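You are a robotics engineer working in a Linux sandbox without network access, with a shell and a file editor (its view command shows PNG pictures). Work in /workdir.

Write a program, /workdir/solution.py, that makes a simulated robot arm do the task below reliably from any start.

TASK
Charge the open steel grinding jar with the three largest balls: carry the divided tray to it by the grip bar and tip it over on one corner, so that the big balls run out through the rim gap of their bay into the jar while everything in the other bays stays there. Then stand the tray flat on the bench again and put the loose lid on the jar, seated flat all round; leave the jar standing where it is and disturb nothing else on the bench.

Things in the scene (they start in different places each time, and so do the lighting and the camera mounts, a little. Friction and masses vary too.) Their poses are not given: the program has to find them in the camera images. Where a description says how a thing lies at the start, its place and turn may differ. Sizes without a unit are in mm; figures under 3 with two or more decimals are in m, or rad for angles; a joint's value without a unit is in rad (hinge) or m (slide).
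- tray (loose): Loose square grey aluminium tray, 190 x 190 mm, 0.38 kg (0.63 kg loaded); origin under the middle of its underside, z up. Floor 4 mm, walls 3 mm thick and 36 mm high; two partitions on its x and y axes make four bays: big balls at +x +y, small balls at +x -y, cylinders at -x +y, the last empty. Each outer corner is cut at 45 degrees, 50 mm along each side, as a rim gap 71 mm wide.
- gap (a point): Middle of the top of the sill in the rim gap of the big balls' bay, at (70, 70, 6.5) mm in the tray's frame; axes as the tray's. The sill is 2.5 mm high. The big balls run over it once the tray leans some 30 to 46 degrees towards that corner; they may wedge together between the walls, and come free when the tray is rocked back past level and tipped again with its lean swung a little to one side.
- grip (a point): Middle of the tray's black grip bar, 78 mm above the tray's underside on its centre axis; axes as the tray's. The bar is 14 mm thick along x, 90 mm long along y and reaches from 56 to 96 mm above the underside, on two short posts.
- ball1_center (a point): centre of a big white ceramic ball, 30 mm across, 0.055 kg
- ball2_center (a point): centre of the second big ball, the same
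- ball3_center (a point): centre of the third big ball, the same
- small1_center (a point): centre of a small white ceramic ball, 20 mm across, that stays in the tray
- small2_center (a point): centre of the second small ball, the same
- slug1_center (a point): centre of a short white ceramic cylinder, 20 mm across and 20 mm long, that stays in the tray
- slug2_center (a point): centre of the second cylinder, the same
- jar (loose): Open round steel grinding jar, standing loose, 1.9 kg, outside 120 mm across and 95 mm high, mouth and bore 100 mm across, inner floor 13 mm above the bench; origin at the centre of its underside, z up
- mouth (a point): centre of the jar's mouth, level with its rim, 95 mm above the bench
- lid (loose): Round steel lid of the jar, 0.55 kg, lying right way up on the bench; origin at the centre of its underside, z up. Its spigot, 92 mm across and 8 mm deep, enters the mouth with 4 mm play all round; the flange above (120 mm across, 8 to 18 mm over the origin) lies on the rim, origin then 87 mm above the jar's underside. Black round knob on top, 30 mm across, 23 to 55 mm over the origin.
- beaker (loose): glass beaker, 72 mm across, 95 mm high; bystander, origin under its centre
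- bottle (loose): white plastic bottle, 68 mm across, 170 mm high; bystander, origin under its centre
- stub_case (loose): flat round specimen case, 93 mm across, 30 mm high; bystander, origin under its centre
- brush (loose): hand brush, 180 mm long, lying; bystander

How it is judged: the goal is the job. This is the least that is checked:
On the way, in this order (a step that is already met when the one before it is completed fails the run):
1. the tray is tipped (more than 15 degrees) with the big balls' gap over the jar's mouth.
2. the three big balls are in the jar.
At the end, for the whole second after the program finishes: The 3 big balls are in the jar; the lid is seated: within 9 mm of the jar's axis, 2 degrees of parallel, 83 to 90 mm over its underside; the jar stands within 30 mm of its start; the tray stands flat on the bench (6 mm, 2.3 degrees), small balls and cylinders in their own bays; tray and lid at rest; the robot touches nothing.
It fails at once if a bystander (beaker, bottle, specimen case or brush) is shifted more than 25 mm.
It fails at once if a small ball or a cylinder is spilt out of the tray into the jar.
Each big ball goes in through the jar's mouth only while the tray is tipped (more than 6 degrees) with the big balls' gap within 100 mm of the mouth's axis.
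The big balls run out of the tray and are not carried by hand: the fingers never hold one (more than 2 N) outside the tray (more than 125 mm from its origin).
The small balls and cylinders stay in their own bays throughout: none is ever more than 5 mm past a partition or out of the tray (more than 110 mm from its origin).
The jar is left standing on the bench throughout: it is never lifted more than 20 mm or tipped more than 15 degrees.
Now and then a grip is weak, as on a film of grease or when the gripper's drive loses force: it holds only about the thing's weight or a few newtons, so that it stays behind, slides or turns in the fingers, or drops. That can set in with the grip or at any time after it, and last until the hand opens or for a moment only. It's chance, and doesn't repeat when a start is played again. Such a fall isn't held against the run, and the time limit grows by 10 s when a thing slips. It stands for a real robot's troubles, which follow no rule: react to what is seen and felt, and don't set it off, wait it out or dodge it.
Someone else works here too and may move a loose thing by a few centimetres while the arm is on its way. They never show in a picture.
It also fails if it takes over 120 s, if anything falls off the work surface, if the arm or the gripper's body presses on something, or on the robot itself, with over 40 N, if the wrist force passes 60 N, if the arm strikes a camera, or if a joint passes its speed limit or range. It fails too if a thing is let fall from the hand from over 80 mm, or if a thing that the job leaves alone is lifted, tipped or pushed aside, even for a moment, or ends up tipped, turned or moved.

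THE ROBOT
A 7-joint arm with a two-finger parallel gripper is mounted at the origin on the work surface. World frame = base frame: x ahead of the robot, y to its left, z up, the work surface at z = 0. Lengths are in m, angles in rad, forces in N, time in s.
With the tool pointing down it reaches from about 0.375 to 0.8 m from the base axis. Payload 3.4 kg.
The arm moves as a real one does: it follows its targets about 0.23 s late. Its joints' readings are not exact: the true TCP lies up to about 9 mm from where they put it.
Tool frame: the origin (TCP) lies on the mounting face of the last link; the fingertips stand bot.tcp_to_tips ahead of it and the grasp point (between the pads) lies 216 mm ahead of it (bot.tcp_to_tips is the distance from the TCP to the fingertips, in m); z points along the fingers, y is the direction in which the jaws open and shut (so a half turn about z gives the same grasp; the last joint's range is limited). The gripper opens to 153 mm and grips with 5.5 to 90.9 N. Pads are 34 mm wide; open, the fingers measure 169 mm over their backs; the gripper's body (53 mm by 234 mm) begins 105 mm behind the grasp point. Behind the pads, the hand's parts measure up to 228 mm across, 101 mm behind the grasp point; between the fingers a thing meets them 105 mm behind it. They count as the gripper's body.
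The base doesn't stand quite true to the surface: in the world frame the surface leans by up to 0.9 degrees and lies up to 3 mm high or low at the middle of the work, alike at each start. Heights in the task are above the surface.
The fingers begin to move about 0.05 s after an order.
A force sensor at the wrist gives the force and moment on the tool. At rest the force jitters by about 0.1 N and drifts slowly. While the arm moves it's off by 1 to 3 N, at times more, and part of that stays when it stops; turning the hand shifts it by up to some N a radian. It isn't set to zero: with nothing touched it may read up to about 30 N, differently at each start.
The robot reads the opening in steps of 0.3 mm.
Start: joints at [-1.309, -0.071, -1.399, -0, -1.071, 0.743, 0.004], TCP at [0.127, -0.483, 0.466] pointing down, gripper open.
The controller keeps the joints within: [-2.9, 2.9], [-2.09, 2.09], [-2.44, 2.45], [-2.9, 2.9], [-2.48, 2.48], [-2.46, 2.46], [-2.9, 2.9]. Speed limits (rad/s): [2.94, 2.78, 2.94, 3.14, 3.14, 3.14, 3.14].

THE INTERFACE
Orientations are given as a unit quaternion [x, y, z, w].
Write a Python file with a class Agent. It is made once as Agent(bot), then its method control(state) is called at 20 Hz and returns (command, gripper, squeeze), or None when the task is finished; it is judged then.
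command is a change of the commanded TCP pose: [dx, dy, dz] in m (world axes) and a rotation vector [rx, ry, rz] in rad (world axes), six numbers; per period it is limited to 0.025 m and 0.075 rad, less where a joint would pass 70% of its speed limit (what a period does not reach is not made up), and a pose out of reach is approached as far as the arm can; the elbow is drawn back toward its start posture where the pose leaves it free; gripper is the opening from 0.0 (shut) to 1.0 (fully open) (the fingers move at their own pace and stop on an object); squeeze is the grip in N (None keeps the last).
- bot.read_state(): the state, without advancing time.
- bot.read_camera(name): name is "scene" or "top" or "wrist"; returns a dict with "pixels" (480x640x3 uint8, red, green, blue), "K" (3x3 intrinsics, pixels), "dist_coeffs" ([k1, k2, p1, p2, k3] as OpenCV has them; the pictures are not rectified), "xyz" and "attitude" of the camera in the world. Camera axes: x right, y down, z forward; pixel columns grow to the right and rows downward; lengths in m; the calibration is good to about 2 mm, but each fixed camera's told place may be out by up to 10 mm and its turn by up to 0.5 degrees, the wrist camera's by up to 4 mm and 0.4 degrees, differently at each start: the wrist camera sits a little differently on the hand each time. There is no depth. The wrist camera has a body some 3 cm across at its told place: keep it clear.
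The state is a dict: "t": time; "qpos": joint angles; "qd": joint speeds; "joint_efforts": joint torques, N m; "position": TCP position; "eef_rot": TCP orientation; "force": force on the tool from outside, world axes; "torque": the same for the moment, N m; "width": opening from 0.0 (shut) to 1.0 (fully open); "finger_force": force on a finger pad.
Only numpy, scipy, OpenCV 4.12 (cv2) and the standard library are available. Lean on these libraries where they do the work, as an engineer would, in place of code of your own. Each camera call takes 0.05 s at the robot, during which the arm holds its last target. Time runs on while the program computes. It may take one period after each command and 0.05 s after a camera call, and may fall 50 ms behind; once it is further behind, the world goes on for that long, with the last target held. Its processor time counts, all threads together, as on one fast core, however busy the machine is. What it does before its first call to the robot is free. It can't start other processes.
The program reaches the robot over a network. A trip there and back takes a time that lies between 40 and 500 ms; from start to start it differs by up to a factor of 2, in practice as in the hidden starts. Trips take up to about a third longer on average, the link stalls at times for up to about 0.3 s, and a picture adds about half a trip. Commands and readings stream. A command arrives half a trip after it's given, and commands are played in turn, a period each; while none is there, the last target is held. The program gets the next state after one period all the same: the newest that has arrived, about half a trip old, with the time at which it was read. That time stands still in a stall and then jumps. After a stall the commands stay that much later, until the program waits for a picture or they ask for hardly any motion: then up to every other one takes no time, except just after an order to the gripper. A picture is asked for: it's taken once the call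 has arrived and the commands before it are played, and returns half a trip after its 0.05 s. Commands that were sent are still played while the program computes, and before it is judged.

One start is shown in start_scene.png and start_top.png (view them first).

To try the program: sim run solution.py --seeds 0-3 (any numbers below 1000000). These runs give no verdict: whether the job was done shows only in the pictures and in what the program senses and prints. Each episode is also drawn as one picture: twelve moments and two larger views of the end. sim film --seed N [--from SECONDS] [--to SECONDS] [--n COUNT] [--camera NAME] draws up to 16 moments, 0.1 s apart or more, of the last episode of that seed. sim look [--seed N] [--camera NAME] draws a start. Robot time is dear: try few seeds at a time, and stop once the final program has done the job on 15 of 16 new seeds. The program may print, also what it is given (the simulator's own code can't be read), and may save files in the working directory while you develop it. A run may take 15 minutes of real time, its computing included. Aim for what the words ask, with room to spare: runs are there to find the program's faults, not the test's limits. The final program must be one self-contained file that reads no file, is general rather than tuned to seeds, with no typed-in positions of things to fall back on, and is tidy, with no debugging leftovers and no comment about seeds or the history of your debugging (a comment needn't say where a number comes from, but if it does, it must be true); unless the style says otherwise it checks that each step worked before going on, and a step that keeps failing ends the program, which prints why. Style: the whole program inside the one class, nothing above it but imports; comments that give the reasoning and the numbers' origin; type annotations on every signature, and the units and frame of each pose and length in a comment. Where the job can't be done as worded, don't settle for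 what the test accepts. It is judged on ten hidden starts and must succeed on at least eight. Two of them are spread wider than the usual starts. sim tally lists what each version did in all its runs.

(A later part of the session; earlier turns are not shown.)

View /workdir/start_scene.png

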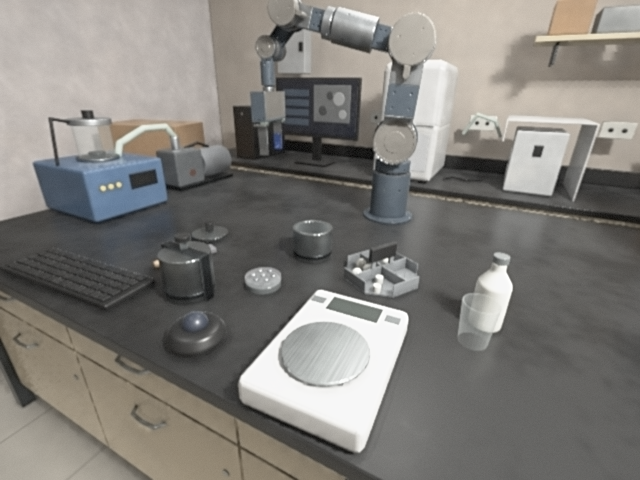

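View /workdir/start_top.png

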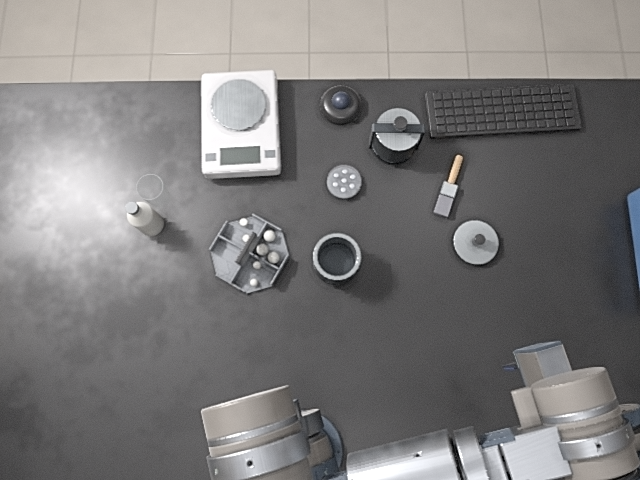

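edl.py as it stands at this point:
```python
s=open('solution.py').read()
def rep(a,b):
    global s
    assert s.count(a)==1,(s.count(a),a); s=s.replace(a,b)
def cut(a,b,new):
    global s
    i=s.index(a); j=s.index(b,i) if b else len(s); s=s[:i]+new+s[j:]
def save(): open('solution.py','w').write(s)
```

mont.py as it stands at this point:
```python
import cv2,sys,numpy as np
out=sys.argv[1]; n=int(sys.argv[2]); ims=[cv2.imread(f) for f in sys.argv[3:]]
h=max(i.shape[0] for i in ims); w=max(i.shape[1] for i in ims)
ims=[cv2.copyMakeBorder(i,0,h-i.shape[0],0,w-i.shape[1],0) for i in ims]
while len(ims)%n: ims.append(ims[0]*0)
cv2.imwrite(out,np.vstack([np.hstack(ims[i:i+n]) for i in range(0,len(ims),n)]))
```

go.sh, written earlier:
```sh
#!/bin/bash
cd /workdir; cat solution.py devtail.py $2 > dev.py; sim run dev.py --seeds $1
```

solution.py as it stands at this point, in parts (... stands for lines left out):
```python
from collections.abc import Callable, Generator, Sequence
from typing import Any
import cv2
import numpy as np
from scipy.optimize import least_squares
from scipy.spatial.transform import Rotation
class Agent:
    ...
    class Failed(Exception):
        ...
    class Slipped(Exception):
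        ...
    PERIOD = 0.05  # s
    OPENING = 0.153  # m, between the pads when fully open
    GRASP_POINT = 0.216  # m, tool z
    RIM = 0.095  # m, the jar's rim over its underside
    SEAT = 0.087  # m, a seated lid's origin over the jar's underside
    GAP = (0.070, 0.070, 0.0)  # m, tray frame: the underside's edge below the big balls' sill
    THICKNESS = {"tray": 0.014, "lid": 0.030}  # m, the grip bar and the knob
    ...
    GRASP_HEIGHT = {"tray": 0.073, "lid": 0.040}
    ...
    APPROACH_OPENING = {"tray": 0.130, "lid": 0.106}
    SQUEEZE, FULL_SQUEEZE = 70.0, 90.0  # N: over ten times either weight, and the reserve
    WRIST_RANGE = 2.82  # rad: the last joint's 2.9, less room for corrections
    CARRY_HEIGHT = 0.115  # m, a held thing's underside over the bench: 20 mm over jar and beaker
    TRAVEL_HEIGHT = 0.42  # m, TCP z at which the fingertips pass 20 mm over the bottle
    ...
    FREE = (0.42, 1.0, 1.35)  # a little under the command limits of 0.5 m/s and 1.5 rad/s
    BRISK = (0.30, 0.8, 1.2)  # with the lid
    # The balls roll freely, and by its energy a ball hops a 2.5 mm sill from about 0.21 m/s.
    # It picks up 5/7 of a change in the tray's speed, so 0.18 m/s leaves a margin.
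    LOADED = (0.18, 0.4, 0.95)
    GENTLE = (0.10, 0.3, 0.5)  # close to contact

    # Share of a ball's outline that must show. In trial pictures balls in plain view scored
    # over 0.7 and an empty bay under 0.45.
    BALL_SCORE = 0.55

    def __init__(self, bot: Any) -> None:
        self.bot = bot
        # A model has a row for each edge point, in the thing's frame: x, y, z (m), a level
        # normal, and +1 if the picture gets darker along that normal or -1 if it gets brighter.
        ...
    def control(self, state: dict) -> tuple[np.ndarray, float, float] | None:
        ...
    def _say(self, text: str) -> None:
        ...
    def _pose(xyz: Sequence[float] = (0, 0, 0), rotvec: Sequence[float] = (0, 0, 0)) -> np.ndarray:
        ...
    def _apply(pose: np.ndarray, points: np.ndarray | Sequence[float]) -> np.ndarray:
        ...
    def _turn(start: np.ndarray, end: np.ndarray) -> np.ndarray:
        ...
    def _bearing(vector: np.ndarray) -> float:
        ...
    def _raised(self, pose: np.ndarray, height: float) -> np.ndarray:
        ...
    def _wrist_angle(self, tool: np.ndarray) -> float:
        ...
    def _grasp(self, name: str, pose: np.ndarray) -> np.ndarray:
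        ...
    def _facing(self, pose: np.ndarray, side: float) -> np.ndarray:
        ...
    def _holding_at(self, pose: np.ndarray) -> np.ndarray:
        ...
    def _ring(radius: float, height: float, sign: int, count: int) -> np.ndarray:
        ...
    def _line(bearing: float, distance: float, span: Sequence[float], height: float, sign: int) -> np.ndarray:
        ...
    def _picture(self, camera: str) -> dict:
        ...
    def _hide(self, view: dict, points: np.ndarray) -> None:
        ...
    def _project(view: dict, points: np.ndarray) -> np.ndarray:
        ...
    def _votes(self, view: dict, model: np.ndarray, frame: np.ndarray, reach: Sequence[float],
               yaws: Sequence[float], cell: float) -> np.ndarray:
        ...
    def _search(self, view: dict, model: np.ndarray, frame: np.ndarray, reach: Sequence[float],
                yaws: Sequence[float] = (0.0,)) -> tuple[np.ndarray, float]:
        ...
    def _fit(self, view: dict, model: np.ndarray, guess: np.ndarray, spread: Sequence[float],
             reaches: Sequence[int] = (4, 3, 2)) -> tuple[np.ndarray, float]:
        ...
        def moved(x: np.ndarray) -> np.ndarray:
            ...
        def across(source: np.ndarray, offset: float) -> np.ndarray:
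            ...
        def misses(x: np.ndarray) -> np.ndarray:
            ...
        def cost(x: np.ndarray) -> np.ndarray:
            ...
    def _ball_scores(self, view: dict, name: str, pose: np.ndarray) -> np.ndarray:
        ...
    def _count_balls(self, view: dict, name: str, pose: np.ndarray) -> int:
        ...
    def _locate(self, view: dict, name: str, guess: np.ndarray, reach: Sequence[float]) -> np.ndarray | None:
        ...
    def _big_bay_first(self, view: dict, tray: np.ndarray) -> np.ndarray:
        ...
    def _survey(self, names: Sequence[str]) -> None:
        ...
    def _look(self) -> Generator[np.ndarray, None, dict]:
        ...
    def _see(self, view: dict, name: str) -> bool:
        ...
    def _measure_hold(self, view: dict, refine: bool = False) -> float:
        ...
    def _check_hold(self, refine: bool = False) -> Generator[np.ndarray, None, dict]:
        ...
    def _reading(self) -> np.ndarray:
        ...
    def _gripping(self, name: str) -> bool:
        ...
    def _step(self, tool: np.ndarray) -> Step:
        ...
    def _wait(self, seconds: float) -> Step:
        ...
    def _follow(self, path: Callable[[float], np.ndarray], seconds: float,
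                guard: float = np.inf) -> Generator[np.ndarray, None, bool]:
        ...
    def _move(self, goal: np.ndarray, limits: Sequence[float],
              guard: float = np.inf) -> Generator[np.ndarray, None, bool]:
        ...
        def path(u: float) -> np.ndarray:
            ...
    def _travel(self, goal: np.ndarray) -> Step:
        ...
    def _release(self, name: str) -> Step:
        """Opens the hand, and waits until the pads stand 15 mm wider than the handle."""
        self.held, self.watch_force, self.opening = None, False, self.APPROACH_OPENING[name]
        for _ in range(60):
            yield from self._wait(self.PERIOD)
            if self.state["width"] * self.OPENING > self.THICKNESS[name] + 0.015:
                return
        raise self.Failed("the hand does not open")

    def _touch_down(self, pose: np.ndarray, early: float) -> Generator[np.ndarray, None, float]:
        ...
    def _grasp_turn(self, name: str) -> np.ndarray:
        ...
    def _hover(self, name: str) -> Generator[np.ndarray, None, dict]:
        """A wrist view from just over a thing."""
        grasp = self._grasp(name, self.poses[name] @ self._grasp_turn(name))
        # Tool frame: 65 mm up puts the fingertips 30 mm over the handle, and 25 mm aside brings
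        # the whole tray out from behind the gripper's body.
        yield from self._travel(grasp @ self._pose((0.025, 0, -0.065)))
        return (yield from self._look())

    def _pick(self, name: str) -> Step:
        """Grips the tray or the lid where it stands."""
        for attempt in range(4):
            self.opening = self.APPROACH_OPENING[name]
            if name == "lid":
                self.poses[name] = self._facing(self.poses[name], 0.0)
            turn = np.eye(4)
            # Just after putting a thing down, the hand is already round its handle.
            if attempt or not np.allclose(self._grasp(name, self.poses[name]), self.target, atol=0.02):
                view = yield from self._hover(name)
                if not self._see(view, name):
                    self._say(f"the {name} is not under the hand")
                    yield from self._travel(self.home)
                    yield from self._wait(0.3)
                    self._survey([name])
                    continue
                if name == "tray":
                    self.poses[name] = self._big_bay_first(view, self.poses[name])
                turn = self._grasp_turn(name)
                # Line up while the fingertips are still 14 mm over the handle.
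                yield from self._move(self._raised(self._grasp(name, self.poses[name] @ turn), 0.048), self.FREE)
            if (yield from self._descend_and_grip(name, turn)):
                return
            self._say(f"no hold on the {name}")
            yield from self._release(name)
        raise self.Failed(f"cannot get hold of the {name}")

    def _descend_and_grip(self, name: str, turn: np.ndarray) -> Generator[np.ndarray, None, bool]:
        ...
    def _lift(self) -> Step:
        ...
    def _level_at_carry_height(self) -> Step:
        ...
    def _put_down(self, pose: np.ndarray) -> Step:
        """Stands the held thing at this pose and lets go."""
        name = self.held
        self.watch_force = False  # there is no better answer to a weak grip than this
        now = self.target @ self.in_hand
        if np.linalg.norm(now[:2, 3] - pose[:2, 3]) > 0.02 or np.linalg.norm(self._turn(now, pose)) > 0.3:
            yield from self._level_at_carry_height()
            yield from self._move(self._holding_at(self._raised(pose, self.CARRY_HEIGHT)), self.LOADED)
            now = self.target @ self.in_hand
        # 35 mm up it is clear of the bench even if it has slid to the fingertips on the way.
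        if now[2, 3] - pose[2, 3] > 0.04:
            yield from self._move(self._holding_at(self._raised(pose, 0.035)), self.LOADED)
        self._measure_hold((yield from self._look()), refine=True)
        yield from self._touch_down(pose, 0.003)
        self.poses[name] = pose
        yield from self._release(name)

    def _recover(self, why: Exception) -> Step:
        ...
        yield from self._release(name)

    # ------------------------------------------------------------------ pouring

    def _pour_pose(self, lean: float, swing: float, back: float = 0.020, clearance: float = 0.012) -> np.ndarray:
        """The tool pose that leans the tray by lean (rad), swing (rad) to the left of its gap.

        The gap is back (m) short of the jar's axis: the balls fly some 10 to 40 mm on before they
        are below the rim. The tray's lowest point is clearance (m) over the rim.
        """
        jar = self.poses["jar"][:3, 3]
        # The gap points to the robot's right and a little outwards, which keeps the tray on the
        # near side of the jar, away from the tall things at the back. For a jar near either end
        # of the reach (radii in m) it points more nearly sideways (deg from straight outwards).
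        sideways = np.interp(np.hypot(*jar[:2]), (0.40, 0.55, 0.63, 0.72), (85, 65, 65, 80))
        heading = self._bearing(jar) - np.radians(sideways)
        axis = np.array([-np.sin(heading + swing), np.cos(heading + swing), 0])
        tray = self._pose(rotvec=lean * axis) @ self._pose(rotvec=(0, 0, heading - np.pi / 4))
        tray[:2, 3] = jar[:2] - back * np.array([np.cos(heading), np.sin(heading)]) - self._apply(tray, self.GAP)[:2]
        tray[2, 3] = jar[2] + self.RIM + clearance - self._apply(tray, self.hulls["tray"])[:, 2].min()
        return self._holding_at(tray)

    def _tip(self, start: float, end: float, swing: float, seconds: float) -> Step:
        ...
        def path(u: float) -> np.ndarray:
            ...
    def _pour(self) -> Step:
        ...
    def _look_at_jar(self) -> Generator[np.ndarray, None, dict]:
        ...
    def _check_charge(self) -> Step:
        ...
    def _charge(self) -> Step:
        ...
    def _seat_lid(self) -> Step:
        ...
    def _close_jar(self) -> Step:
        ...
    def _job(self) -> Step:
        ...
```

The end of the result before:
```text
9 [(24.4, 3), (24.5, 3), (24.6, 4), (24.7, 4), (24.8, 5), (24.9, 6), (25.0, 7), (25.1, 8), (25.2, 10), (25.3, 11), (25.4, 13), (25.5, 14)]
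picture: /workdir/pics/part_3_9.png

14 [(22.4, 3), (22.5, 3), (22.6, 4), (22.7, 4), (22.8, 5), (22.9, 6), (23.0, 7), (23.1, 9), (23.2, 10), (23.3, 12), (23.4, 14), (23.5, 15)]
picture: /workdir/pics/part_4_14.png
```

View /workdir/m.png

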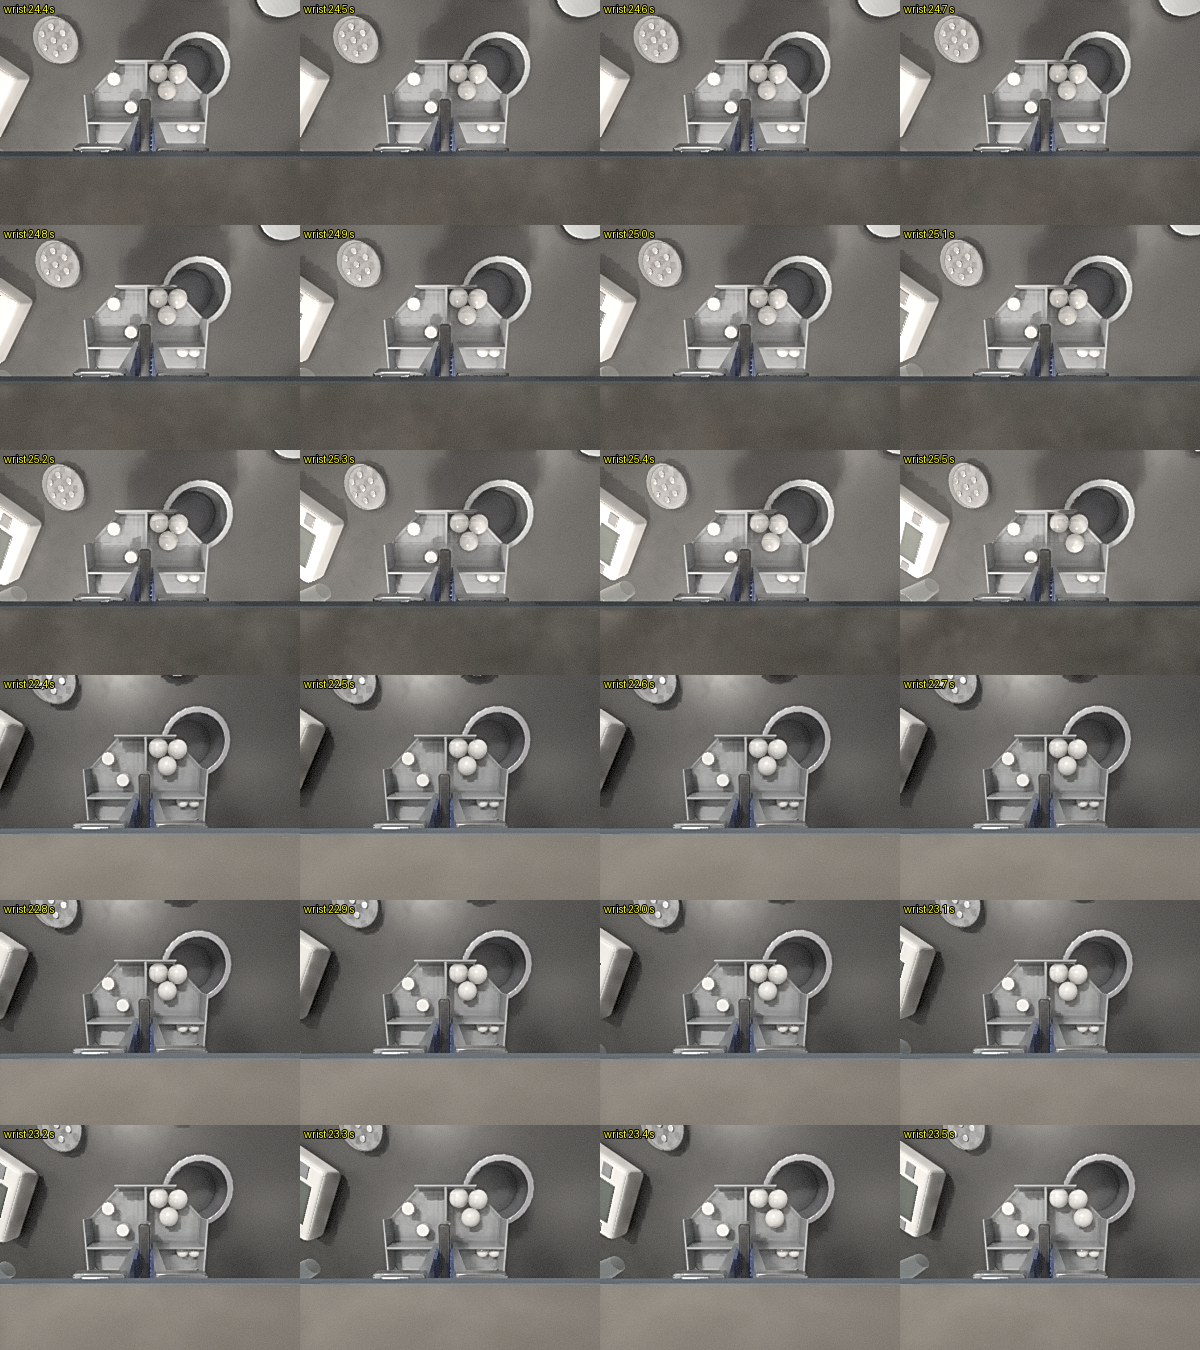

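```bash
cd /workdir; cat > ed4.py <<'E'
from edl import *
rep('''        """Opens the hand, and waits until the pads stand 15 mm wider than the handle."""
        self.held, self.watch_force, self.opening = None, False, self.APPROACH_OPENING[name]
''','''        """Opens the jaws just 20 mm each side of the handle, and waits until they are clear of it."""
        self.held, self.watch_force, self.opening = None, False, self.THICKNESS[name] + 0.040
''')
rep('''        """A wrist view from just over a thing."""
''','''        """A wrist view from just over a thing."""
        self.opening = self.APPROACH_OPENING[name]
''')
rep('''        for attempt in range(4):
            self.opening = self.APPROACH_OPENING[name]
''','''        for attempt in range(4):
''')
save()
E
python3 ed4.py
for m in carry tip lid; do cat > inj_$m.py <<E

_B2=Agent
class Agent(_B2):
    inj=0
    def control(s,st):
        r=super().control(st)
        if r is None: return r
        z=(s.target@s.in_hand)[2,3]; tilt=np.degrees(np.arccos(min(1,-s.target[2,2]))); m='$m'
        if s.inj==0 and s.held and ((m=='carry' and s.held=='tray' and z>.1 and s.target[1,3]<s.poses['tray'][1,3]-.04) or (m=='tip' and tilt>14) or (m=='lid' and s.held=='lid' and z>.1 and s.target[1,3]>s.poses['lid'][1,3]+.03)):
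            s.inj=1; s._say('INJECT')
        if s.inj==1 and s.opening>0: s.inj=2
        return (r[0],r[1],5.5) if s.inj==1 else r
E
done
./go.sh 15 inj_carry.py; ./go.sh 16 inj_tip.py; ./go.sh 17 inj_lid.py; for i in -3 -2 -1; do python3 show.py $i | grep -v balls; cp m.png m$i.png; echo; done
```

```text
seed 15: ran (86.16 s, 1.12 s of it while the program computed)
  peaks (forces smoothed over 0.04 s; joint_speed as a share of its limit): {'wrist_N': 8.79, 'joint_speed': 0.5}
  printed:
       9.5 s  the grip on the tray has gone weak
      19.7 s  INJECT
      19.9 s  the grip on the tray has gone weak
      63.7 s  the three big balls are in the jar
      84.7 s  the lid is seated
      84.7 s  done
    log 1799223135026
seed 15 drawn, picture: /workdir/pics/film_37_15.png
1 run
seed 16: ran (85.53 s, 1.26 s of it while the program computed)
  peaks (forces smoothed over 0.04 s; joint_speed as a share of its limit): {'wrist_N': 10.02, 'joint_speed': 0.57}; upsets: ['lid was moved 20 mm at 2.6 s']
  printed:
      18.2 s  INJECT
      18.4 s  the grip on the tray has gone weak
      63.0 s  the three big balls are in the jar
      84.1 s  the lid is seated
      84.1 s  done
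    log 1799223238890
seed 16 drawn, picture: /workdir/pics/film_38_16.png
1 run
seed 17: ran (81.69 s, 0.62 s of it while the program computed)
  peaks (forces smoothed over 0.04 s; joint_speed as a share of its limit): {'wrist_N': 11.95, 'joint_speed': 0.32}
  printed:
      47.1 s  the three big balls are in the jar
      57.4 s  INJECT
      57.6 s  the grip on the lid has gone weak
      80.2 s  the lid is seated
      80.2 s  done
    log 1799223331780
seed 17 drawn, picture: /workdir/pics/film_39_17.png
1 run
   0.6 #1 locate tray [566.2, 195.9, -0.2, -27.0] q0.86
   0.6 #1 locate jar [465.2, -67.0, -0.3, 0.0] q1.00
   0.6 #1 locate lid [440.3, -367.1, 0.4, 0.0] q0.94
   6.0 #2 locate tray [578.3, 190.5, 5.4, 153.2] q0.95
   8.3 #3 locate tray [577.5, 190.0, 4.6, 153.1] q0.95
   9.5 #3 SAY the grip on the tray has gone weak
  10.2 #4 hold tray shift 3.1 q0.98 p[-2.6  0.3 -2.2] r[-0.4  0.4 -0.1]
  14.0 #4 touch -0.0064478111094522506
  15.5 #5 locate tray [577.9, 190.0, 5.0, 153.2] q0.98
  17.5 #6 hold tray shift 1.5 q0.99 p[-2.5 -0.6  0.5] r[-0.4  0.4 -0.1]
  19.7 #6 SAY INJECT
  19.9 #6 SAY the grip on the tray has gone weak
  20.7 #7 hold tray shift 0.2 q0.95 p[-2.3 -0.7  0.4] r[-0.4  0.4 -0.1]
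  24.0 #8 hold tray shift 25.2 q0.94 p[ -2.4 -14.4  -5.9] r[-10.    0.5  -0.1]
  26.2 #8 touch 0.0005818393308444358
  28.6 #9 locate tray [579.2, 189.0, 5.2, 153.1] q0.90
  30.9 #10 locate tray [578.3, 188.2, 4.9, 153.1] q0.95
  33.2 #11 hold tray shift 1.8 q0.96 p[-2.5 -0.2  0.9] r[-0.4  0.4 -0.1]
  37.4 #12 hold tray shift 0.1 q0.96 p[-2.4 -0.3  0.9] r[-0.4  0.4 -0.1]
  37.4 #12 locate jar [472.7, -71.6, 3.0, 0.0] q1.00
  43.4 #13 hold tray shift 0.1 q0.92 p[-2.5 -0.2  0.9] r[-0.4  0.4 -0.1]
  43.4 #13 locate jar [471.0, -74.6, 2.9, 0.0] q0.99
  47.4 #14 hold tray shift 0.2 q0.95 p[-2.3 -0.2  1.1] r[-0.4  0.4 -0.1]
  54.3 #15 hold tray shift 0.2 q0.98 p[-2.3 -0.2  1.1] r[-0.4  0.3 -0.1]
  56.1 #15 touch 0.0010368098219487587
  58.3 #16 locate tray [580.0, 188.8, 5.3, 153.1] q0.94
  63.7 #17 locate jar [468.8, -77.5, 3.5, -9.0] q0.99
  67.6 #18 locate lid [445.1, -377.2, 4.5, -129.8] q0.90
  69.9 #19 locate lid [445.1, -376.7, 4.7, -129.8] q0.89
  71.9 #20 hold lid shift 1.8 q1.00 p[-1.8  0.5  1.6] r[-0.  -0.1  0. ]
  76.5 #21 hold lid shift 0.3 q0.96 p[-1.8  0.4  1.8] r[-0.  -0.2  0. ]
  76.5 #21 locate jar [468.2, -77.2, 3.0, -9.4] q0.96
  78.2 #22 hold lid shift 0.1 q0.96 p[-1.8  0.4  1.8] r[-0.  -0.2  0. ]
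  82.2 #22 touch 0.0005624138383713562
  84.7 #23 locate lid [468.2, -77.5, 88.7, -9.4] q0.89
  84.7 #23 SAY the lid is seated
  84.7 #23 SAY done

   0.5 #1 locate tray [428.5, 280.5, -0.1, 42.0] q0.76
   0.5 #1 locate jar [550.1, -58.3, -0.4, 0.0] q1.00
   0.5 #1 locate lid [537.8, -380.7, 0.2, 0.0] q0.97
   5.7 #2 locate tray [440.7, 293.4, 6.1, -138.0] q0.88
   7.9 #3 locate tray [440.6, 293.1, 5.7, -138.1] q0.96
  10.1 #4 hold tray shift 1.3 q0.97 p[1.3 0.1 1.1] r[-0.1  0.1 -0.1]
  13.7 #5 hold tray shift 0.1 q0.95 p[ 1.3 -0.   1.1] r[-0.1  0.1 -0.1]
  13.7 #5 locate jar [561.9, -51.9, 4.1, 0.0] q0.98
  18.2 #5 SAY INJECT
  18.4 #5 SAY the grip on the tray has gone weak
  19.1 #6 hold tray shift 13.1 q0.93 p[ 1.4  0.3 -9.1] r[-1.8  0.  -0. ]
  24.5 #7 hold tray shift 41.5 q0.90 p[  0.7 -27.1  -8.7] r[-20.3   0.3  -0.2]
  26.6 #7 touch 0.0033008834965869704
  29.1 #8 locate tray [441.0, 291.8, 6.0, -138.5] q0.91
  30.0 #9 locate tray [441.1, 291.6, 6.1, -138.4] q0.90
  32.3 #10 locate tray [441.1, 291.3, 5.6, -138.5] q0.95
  34.4 #11 hold tray shift 1.0 q0.97 p[ 1.3 -0.1  0.7] r[-0.2  0.1 -0.1]
  38.2 #12 hold tray shift 0.1 q0.95 p[ 1.3 -0.2  0.7] r[-0.2  0.1 -0.1]
  38.2 #12 locate jar [561.8, -52.0, 3.8, 0.0] q0.97
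  44.1 #13 hold tray shift 0.1 q0.91 p[ 1.3 -0.2  0.6] r[-0.2  0.1 -0.1]
  44.1 #13 locate jar [560.7, -54.3, 2.8, 0.0] q0.88
  48.1 #14 hold tray shift 0.2 q0.84 p[ 1.4 -0.   0.6] r[-0.2  0.1 -0.1]
  54.9 #15 hold tray shift 0.4 q0.96 p[1.5 0.1 0.7] r[-0.   0.  -0.1]
  56.9 #15 touch 0.00017034899829648786
  59.0 #16 locate tray [441.4, 292.0, 6.0, -138.5] q0.93
  63.0 #17 locate jar [565.7, -57.2, 2.9, -5.5] q0.99
  66.9 #18 locate lid [567.7, -381.4, 3.0, -125.3] q0.89
  69.2 #19 locate lid [567.4, -380.2, 4.8, -125.3] q0.89
  71.0 #20 hold lid shift 1.1 q1.00 p[1.4 0.4 1. ] r[ 0. -0. -0.]
  75.6 #21 hold lid shift 0.8 q1.00 p[1.4 0.3 0.3] r[-0.  -0.1 -0. ]
  75.6 #21 locate jar [565.2, -56.7, 2.0, -5.8] q0.97
  77.3 #22 hold lid shift 0.1 q1.00 p[1.5 0.3 0.4] r[-0.  -0.1 -0. ]
  81.6 #22 touch -0.0005372413875051607
  84.1 #23 locate lid [565.7, -56.3, 87.8, -5.8] q0.90
  84.1 #23 SAY the lid is seated
  84.1 #23 SAY done

   0.6 #1 locate tray [521.9, 209.8, -0.2, -9.7] q0.90
   0.6 #1 locate jar [500.4, -62.5, -0.6, 0.0] q1.00
   0.6 #1 locate lid [462.3, -426.3, -0.2, 0.0] q0.97
   7.0 #2 locate tray [540.6, 203.5, 5.7, 80.2] q0.94
   9.2 #3 locate tray [540.0, 203.5, 5.3, 80.2] q0.98
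  11.5 #4 hold tray shift 1.7 q0.98 p[ 1.4 -0.2  1.2] r[-0.3 -0.  -0.2]
  19.1 #5 hold tray shift 0.2 q0.84 p[ 1.3 -0.4  1.1] r[-0.3 -0.  -0.2]
  19.1 #5 locate jar [518.9, -76.2, 5.6, 0.0] q1.00
  25.3 #6 hold tray shift 0.3 q0.85 p[ 1.2 -0.6  0.9] r[-0.3 -0.  -0.2]
  25.3 #6 locate jar [517.9, -79.1, 3.3, 0.0] q0.96
  29.3 #7 hold tray shift 0.3 q0.61 p[ 1.3 -0.3  1. ] r[-0.3 -0.  -0.2]
  39.7 #8 hold tray shift 0.9 q0.98 p[1.5 0.2 1.2] r[ 0.  -0.1 -0.3]
  41.7 #8 touch 0.0005146367982500899
  43.9 #9 locate tray [541.2, 203.5, 5.6, 80.2] q0.93
  47.1 #10 locate jar [520.2, -74.9, 3.5, -8.7] q1.00
  51.2 #11 locate lid [478.2, -446.3, 5.5, -132.7] q0.88
  53.6 #12 locate lid [478.2, -444.9, 5.9, -132.7] q0.89
  55.6 #13 hold lid shift 0.8 q1.00 p[1.7 0.4 0.7] r[-0.  -0.1  0. ]
  57.4 #13 SAY INJECT
  57.6 #13 SAY the grip on the lid has gone weak
  58.4 #14 hold lid shift 0.2 q0.98 p[1.4 0.2 0.6] r[-0.  -0.1  0. ]
  61.2 #15 hold lid shift 0.4 q1.00 p[1.5 0.4 0.4] r[-0.  -0.1 -0. ]
  63.8 #15 touch -0.0013238385474132475
  65.2 #16 locate lid [478.3, -445.0, 5.7, -132.9] q0.90
  67.0 #17 hold lid shift 0.6 q1.00 p[ 1.6  0.6 -0.1] r[-0.  -0.1  0. ]
  71.8 #18 hold lid shift 0.4 q0.95 p[ 1.7  0.8 -0.4] r[-0.  -0.2  0. ]
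  71.8 #18 locate jar [519.7, -74.7, 3.3, -8.2] q0.94
  73.5 #19 hold lid shift 0.1 q0.86 p[ 1.7  0.7 -0.4] r[-0.1 -0.2  0. ]
  77.7 #19 touch -0.0001935242048301533
  80.2 #20 locate lid [520.5, -74.6, 88.9, -8.2] q0.92
  80.2 #20 SAY the lid is seated
  80.2 #20 SAY done
```

```bash
cd /workdir; python3 show.py -3 3 4 5 7 8 9 12 16 >/dev/null; cp m.png a.png; python3 show.py -2 5 6 7 8 9 12 13 16 >/dev/null; python3 mont.py m.png 1 a.png m.png; python3 - <<'E'
import pickle,numpy as np
np.set_printoptions(precision=1,suppress=True)
log,sh,l=pickle.load(open('d/run_1799223135026.pkl','rb'))
for s in log[::3]:
    if 9<s['t']<14.6: print(round(s['t'],2),s['squeeze'],round(s['finger_force'],1),round(s['width']*153,1),s['force'],round(s['position'][2],4),round(s['target'][2,3],4))
E
```

View /workdir/m.png

```text
9.12 70.0 0.0 39.6 [-1.4 -2.   4. ] 0.2917 0.2936
9.28 70.0 70.0 13.9 [-1.9 -1.8  4.4] 0.292 0.2939
9.43 70.0 70.0 13.9 [-1.5 -1.9  2.2] 0.292 0.2981
9.57 90.0 7.5 13.9 [-2.4 -1.6  3.3] 0.292 0.2981
9.72 90.0 7.4 13.9 [-1.4 -2.3  3.1] 0.2924 0.2981
9.88 90.0 7.4 13.9 [-1.8 -1.9  3.4] 0.2951 0.2967
10.38 90.0 7.4 13.9 [-1.7 -1.7  3.5] 0.2966 0.2982
10.54 90.0 7.4 13.9 [-1.6 -1.8  3.4] 0.2967 0.2987
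10.69 90.0 7.4 13.9 [-0.5 -2.7  3. ] 0.2975 0.2982
10.83 90.0 7.4 14.2 [-0.6 -2.6  3.3] 0.2988 0.2977
10.99 90.0 7.4 14.2 [-0.6 -2.5  4.4] 0.299 0.2972
11.12 90.0 7.4 14.2 [-0.6 -2.6  4.5] 0.2986 0.2967
11.29 90.0 7.4 14.2 [-0.4 -2.8  4.7] 0.2983 0.2963
11.42 90.0 7.4 14.2 [-0.1 -2.9  4.6] 0.298 0.2958
11.58 90.0 7.4 14.2 [-0.2 -2.8  4.9] 0.2971 0.2953
11.73 90.0 7.4 14.2 [-0.2 -3.   4.7] 0.2965 0.2948
11.89 90.0 7.4 14.2 [-0.7 -2.8  4.8] 0.296 0.2943
12.03 90.0 7.4 14.2 [-1.3 -2.5  4.8] 0.2955 0.2939
12.19 90.0 7.4 14.2 [-1.3 -2.6  4.9] 0.295 0.2934
12.34 90.0 7.4 14.2 [-1.8 -2.2  4.8] 0.2945 0.2929
12.49 90.0 7.4 14.2 [-1.9 -1.9  4.8] 0.2941 0.2924
12.63 90.0 7.4 14.2 [-2.2 -2.   4.9] 0.2936 0.2919
12.78 90.0 7.4 14.2 [-2.2 -1.6  4.7] 0.2931 0.2915
12.93 90.0 7.4 14.2 [-2.4 -1.7  4.7] 0.2926 0.291
13.09 90.0 7.4 14.2 [-2.9 -1.6  4.9] 0.2921 0.2905
13.23 90.0 7.4 14.2 [-2.6 -1.6  4.9] 0.2917 0.29
13.39 90.0 7.4 14.2 [-2.9 -1.5  4.4] 0.2912 0.2895
13.54 90.0 7.4 14.2 [-2.9 -1.4  4.5] 0.2908 0.2891
13.69 90.0 7.4 14.2 [-3.  -1.5  4.5] 0.2903 0.2886
13.83 90.0 7.4 14.2 [-2.7 -1.6  4.7] 0.2898 0.2881
13.97 90.0 7.4 14.2 [-3.1 -1.5  4.4] 0.2894 0.2894
14.14 90.0 7.4 14.2 [-2.8 -1.4  4.2] 0.2888 0.2894
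14.29 90.0 7.4 14.2 [-2.7 -1.6  4.4] 0.2884 0.2894
14.43 90.0 0.0 34.6 [-1.7 -2.   3.8] 0.2884 0.2896
14.58 90.0 0.0 53.0 [-1.8 -2.1  3.8] 0.2885 0.2919
```

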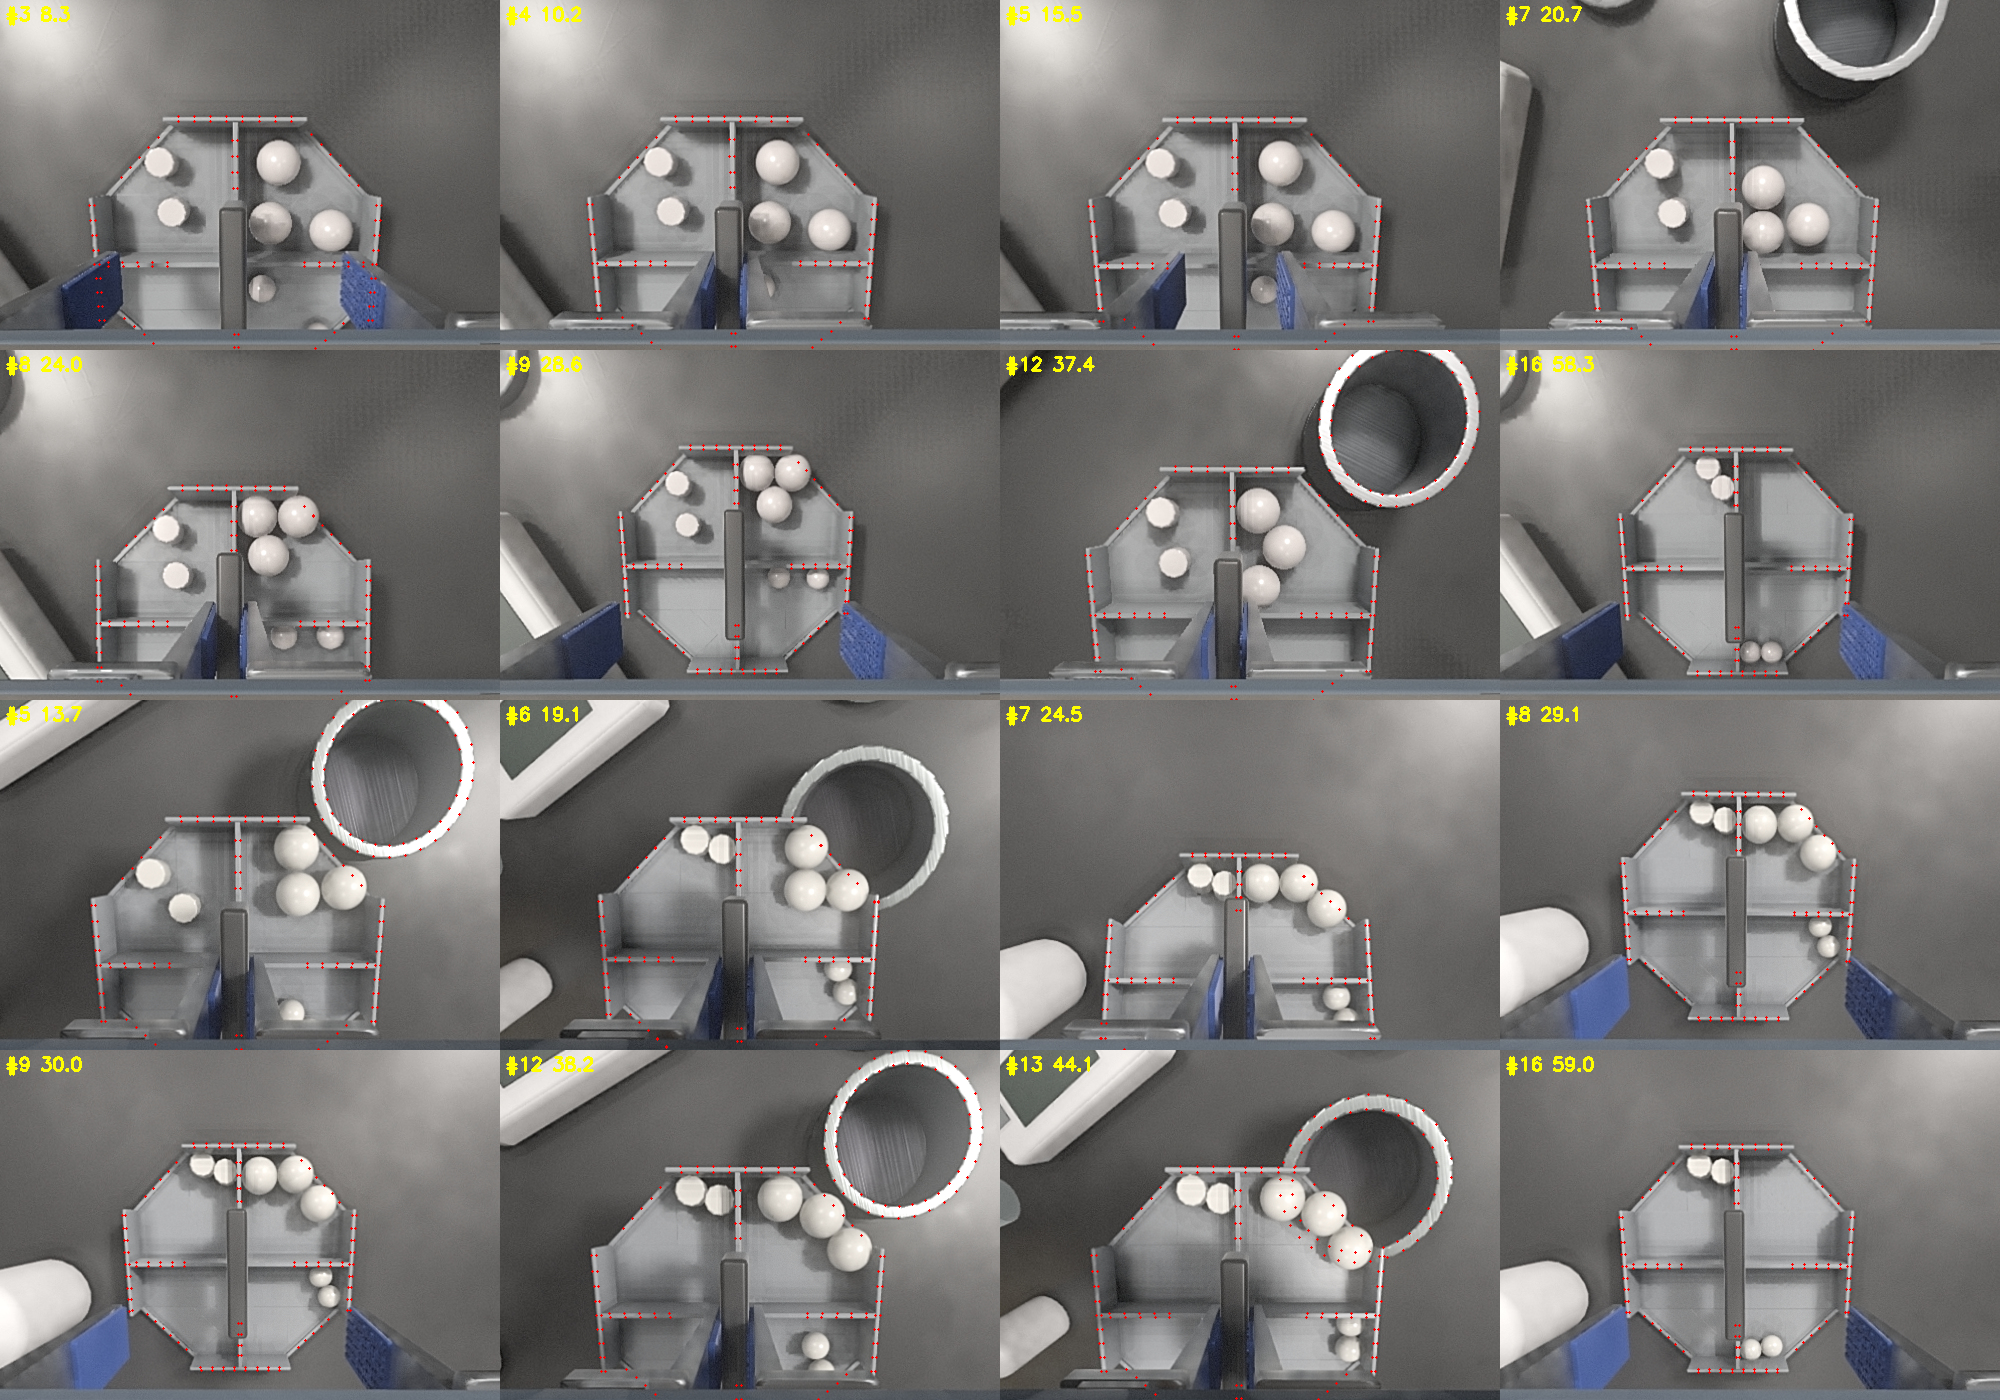

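```bash
cd /workdir; cat > ed5.py <<'E'
from edl import *
rep('''        yield from self._touch_down(pose, 0.003)
''','''        # A thing that stayed behind in a weak grip is already down, within the camera's 2.5 mm.
        now, hull = self.target @ self.in_hand, self.hulls[name]
        if (self._apply(now, hull) - self._apply(pose, hull))[:, 2].max() > 0.0025:
            yield from self._touch_down(pose, 0.003)
''')
rep('''In trial pictures balls in plain view scored
    # over 0.7 and an empty bay under 0.45.''','''Balls in plain view typically score 0.7 to 0.9,
    # and their emptied bay about 0.3.''')
rep('''the balls fly some 10 to 40 mm on before they
        are below the rim. The tray's lowest point is clearance (m) over the rim.''','''by estimate the balls fly 10 to 40 mm on
        before they are below the rim. The tray's lowest point is clearance (m) over the rim.''')
rep('''65 mm up puts the fingertips 30 mm over the handle, and 25 mm aside brings
        # the whole tray out''','''65 mm up puts the fingertips at least 30 mm over the handle, and 25 mm aside
        # brings the whole tray out''')
rep("are still 14 mm over","are still at least 14 mm over")
save()
E
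python3 ed5.py
cat > inj_drop.py <<E

_B2=Agent
class Agent(_B2):
    n={'tray':0,'lid':0}
    def control(s,st):
        r=super().control(st)
        if r is None or not s.held: return r
        if (s._reading()@s.in_hand)[2,3]>.025 and s.n[s.held]==0: s.n[s.held]=1; s._say('DROP')
        if 0<s.n[s.held]<5: s.n[s.held]+=1; return r[0],.3,r[2]
        return r
E
./go.sh 18 inj_drop.py; python3 show.py -1
```

View /workdir/m.png

```text
seed 18: ran (75.02 s, 0.78 s of it while the program computed)
  peaks (forces smoothed over 0.04 s; joint_speed as a share of its limit): {'wrist_N': 8.57, 'joint_speed': 0.56}; upsets: ['lid was moved 35 mm at 47.8 s']
  printed:
      10.8 s  DROP
      11.1 s  the grip on the tray has gone weak
      11.1 s  the tray has left the fingers
      46.3 s  the three big balls are in the jar
      54.9 s  DROP
      55.1 s  the grip on the lid has gone weak
      55.2 s  the lid has left the fingers
      73.6 s  the lid is seated
      73.6 s  done
    log 1799223448624
seed 18 drawn, picture: /workdir/pics/film_40_18.png
1 run
   0.6 #1 locate tray [544.3, 165.3, -0.5, 20.7] q0.79
   0.6 #1 balls [0.86 0.86 0.83]
   0.6 #1 locate jar [541.3, -200.8, -1.0, 0.0] q1.00
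   0.6 #1 locate lid [536.9, -447.1, -0.4, 0.0] q0.95
   5.6 #2 locate tray [548.3, 162.3, 5.7, -159.5] q0.91
   5.6 #2 balls [0.88 0.88 0.87]
   7.9 #3 locate tray [548.1, 161.9, 5.5, -159.6] q0.84
  10.2 #4 hold tray shift 1.6 q0.94 p[2.3 0.1 1. ] r[ 0.2  0.2 -0.2]
  10.8 #4 SAY DROP
  11.1 #4 SAY the grip on the tray has gone weak
  11.1 #4 SAY the tray has left the fingers
  12.5 #5 locate tray [547.1, 161.4, 5.9, -159.5] q0.94
  12.5 #5 balls [0.88 0.86 0.74]
  14.8 #6 locate tray [546.8, 161.2, 5.8, -159.5] q0.84
  17.0 #7 hold tray shift 1.2 q0.93 p[2.3 0.2 0.5] r[ 0.3  0.2 -0.2]
  20.7 #8 hold tray shift 0.2 q0.93 p[ 2.2 -0.   0.5] r[ 0.3  0.2 -0.2]
  20.7 #8 locate jar [543.1, -212.0, 5.7, 0.0] q0.97
  26.8 #9 hold tray shift 0.1 q0.94 p[ 2.2 -0.1  0.4] r[ 0.3  0.2 -0.2]
  26.8 #9 locate jar [541.2, -214.3, 3.5, 0.0] q0.95
  30.7 #10 hold tray shift 0.2 q0.84 p[2.4 0.1 0.4] r[ 0.3  0.2 -0.2]
  30.7 #10 balls [0.29 0.28 0.25]
  37.8 #11 hold tray shift 0.7 q0.92 p[2.5 0.5 0.5] r[ 0.5  0.2 -0.3]
  39.8 #11 touch 3.196484818696055e-05
  42.1 #12 locate tray [547.6, 161.4, 5.9, -159.5] q0.95
  46.3 #13 locate jar [547.3, -217.7, 3.6, -21.6] q0.99
  46.3 #13 balls [0.88 0.88 0.85]
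  46.3 #13 SAY the three big balls are in the jar
  50.0 #14 locate lid [568.3, -447.4, 4.4, -129.8] q0.90
  52.3 #15 locate lid [568.0, -446.0, 4.9, -129.8] q0.86
  54.3 #16 hold lid shift 1.7 q1.00 p[2.6 0.6 1.5] r[-0.  -0.1 -0. ]
  54.9 #16 SAY DROP
  55.1 #16 SAY the grip on the lid has gone weak
  55.2 #16 SAY the lid has left the fingers
  56.6 #17 locate lid [570.3, -454.4, 4.4, -128.3] q0.89
  58.8 #18 locate lid [570.1, -453.4, 4.8, -128.3] q0.86
  60.8 #19 hold lid shift 1.4 q1.00 p[2.6 0.5 1.3] r[ 0.  -0.1  0. ]
  65.1 #20 hold lid shift 0.1 q0.98 p[2.6 0.6 1.2] r[-0.  -0.1 -0. ]
  65.1 #20 locate jar [547.0, -217.5, 3.7, -21.7] q0.97
  66.9 #21 hold lid shift 0.1 q0.95 p[2.6 0.5 1.2] r[-0.  -0.1 -0. ]
  71.0 #21 touch 0.00023615615087985153
  73.6 #22 locate lid [547.6, -217.8, 89.2, -21.7] q0.91
  73.6 #22 SAY the lid is seated
  73.6 #22 SAY done
```

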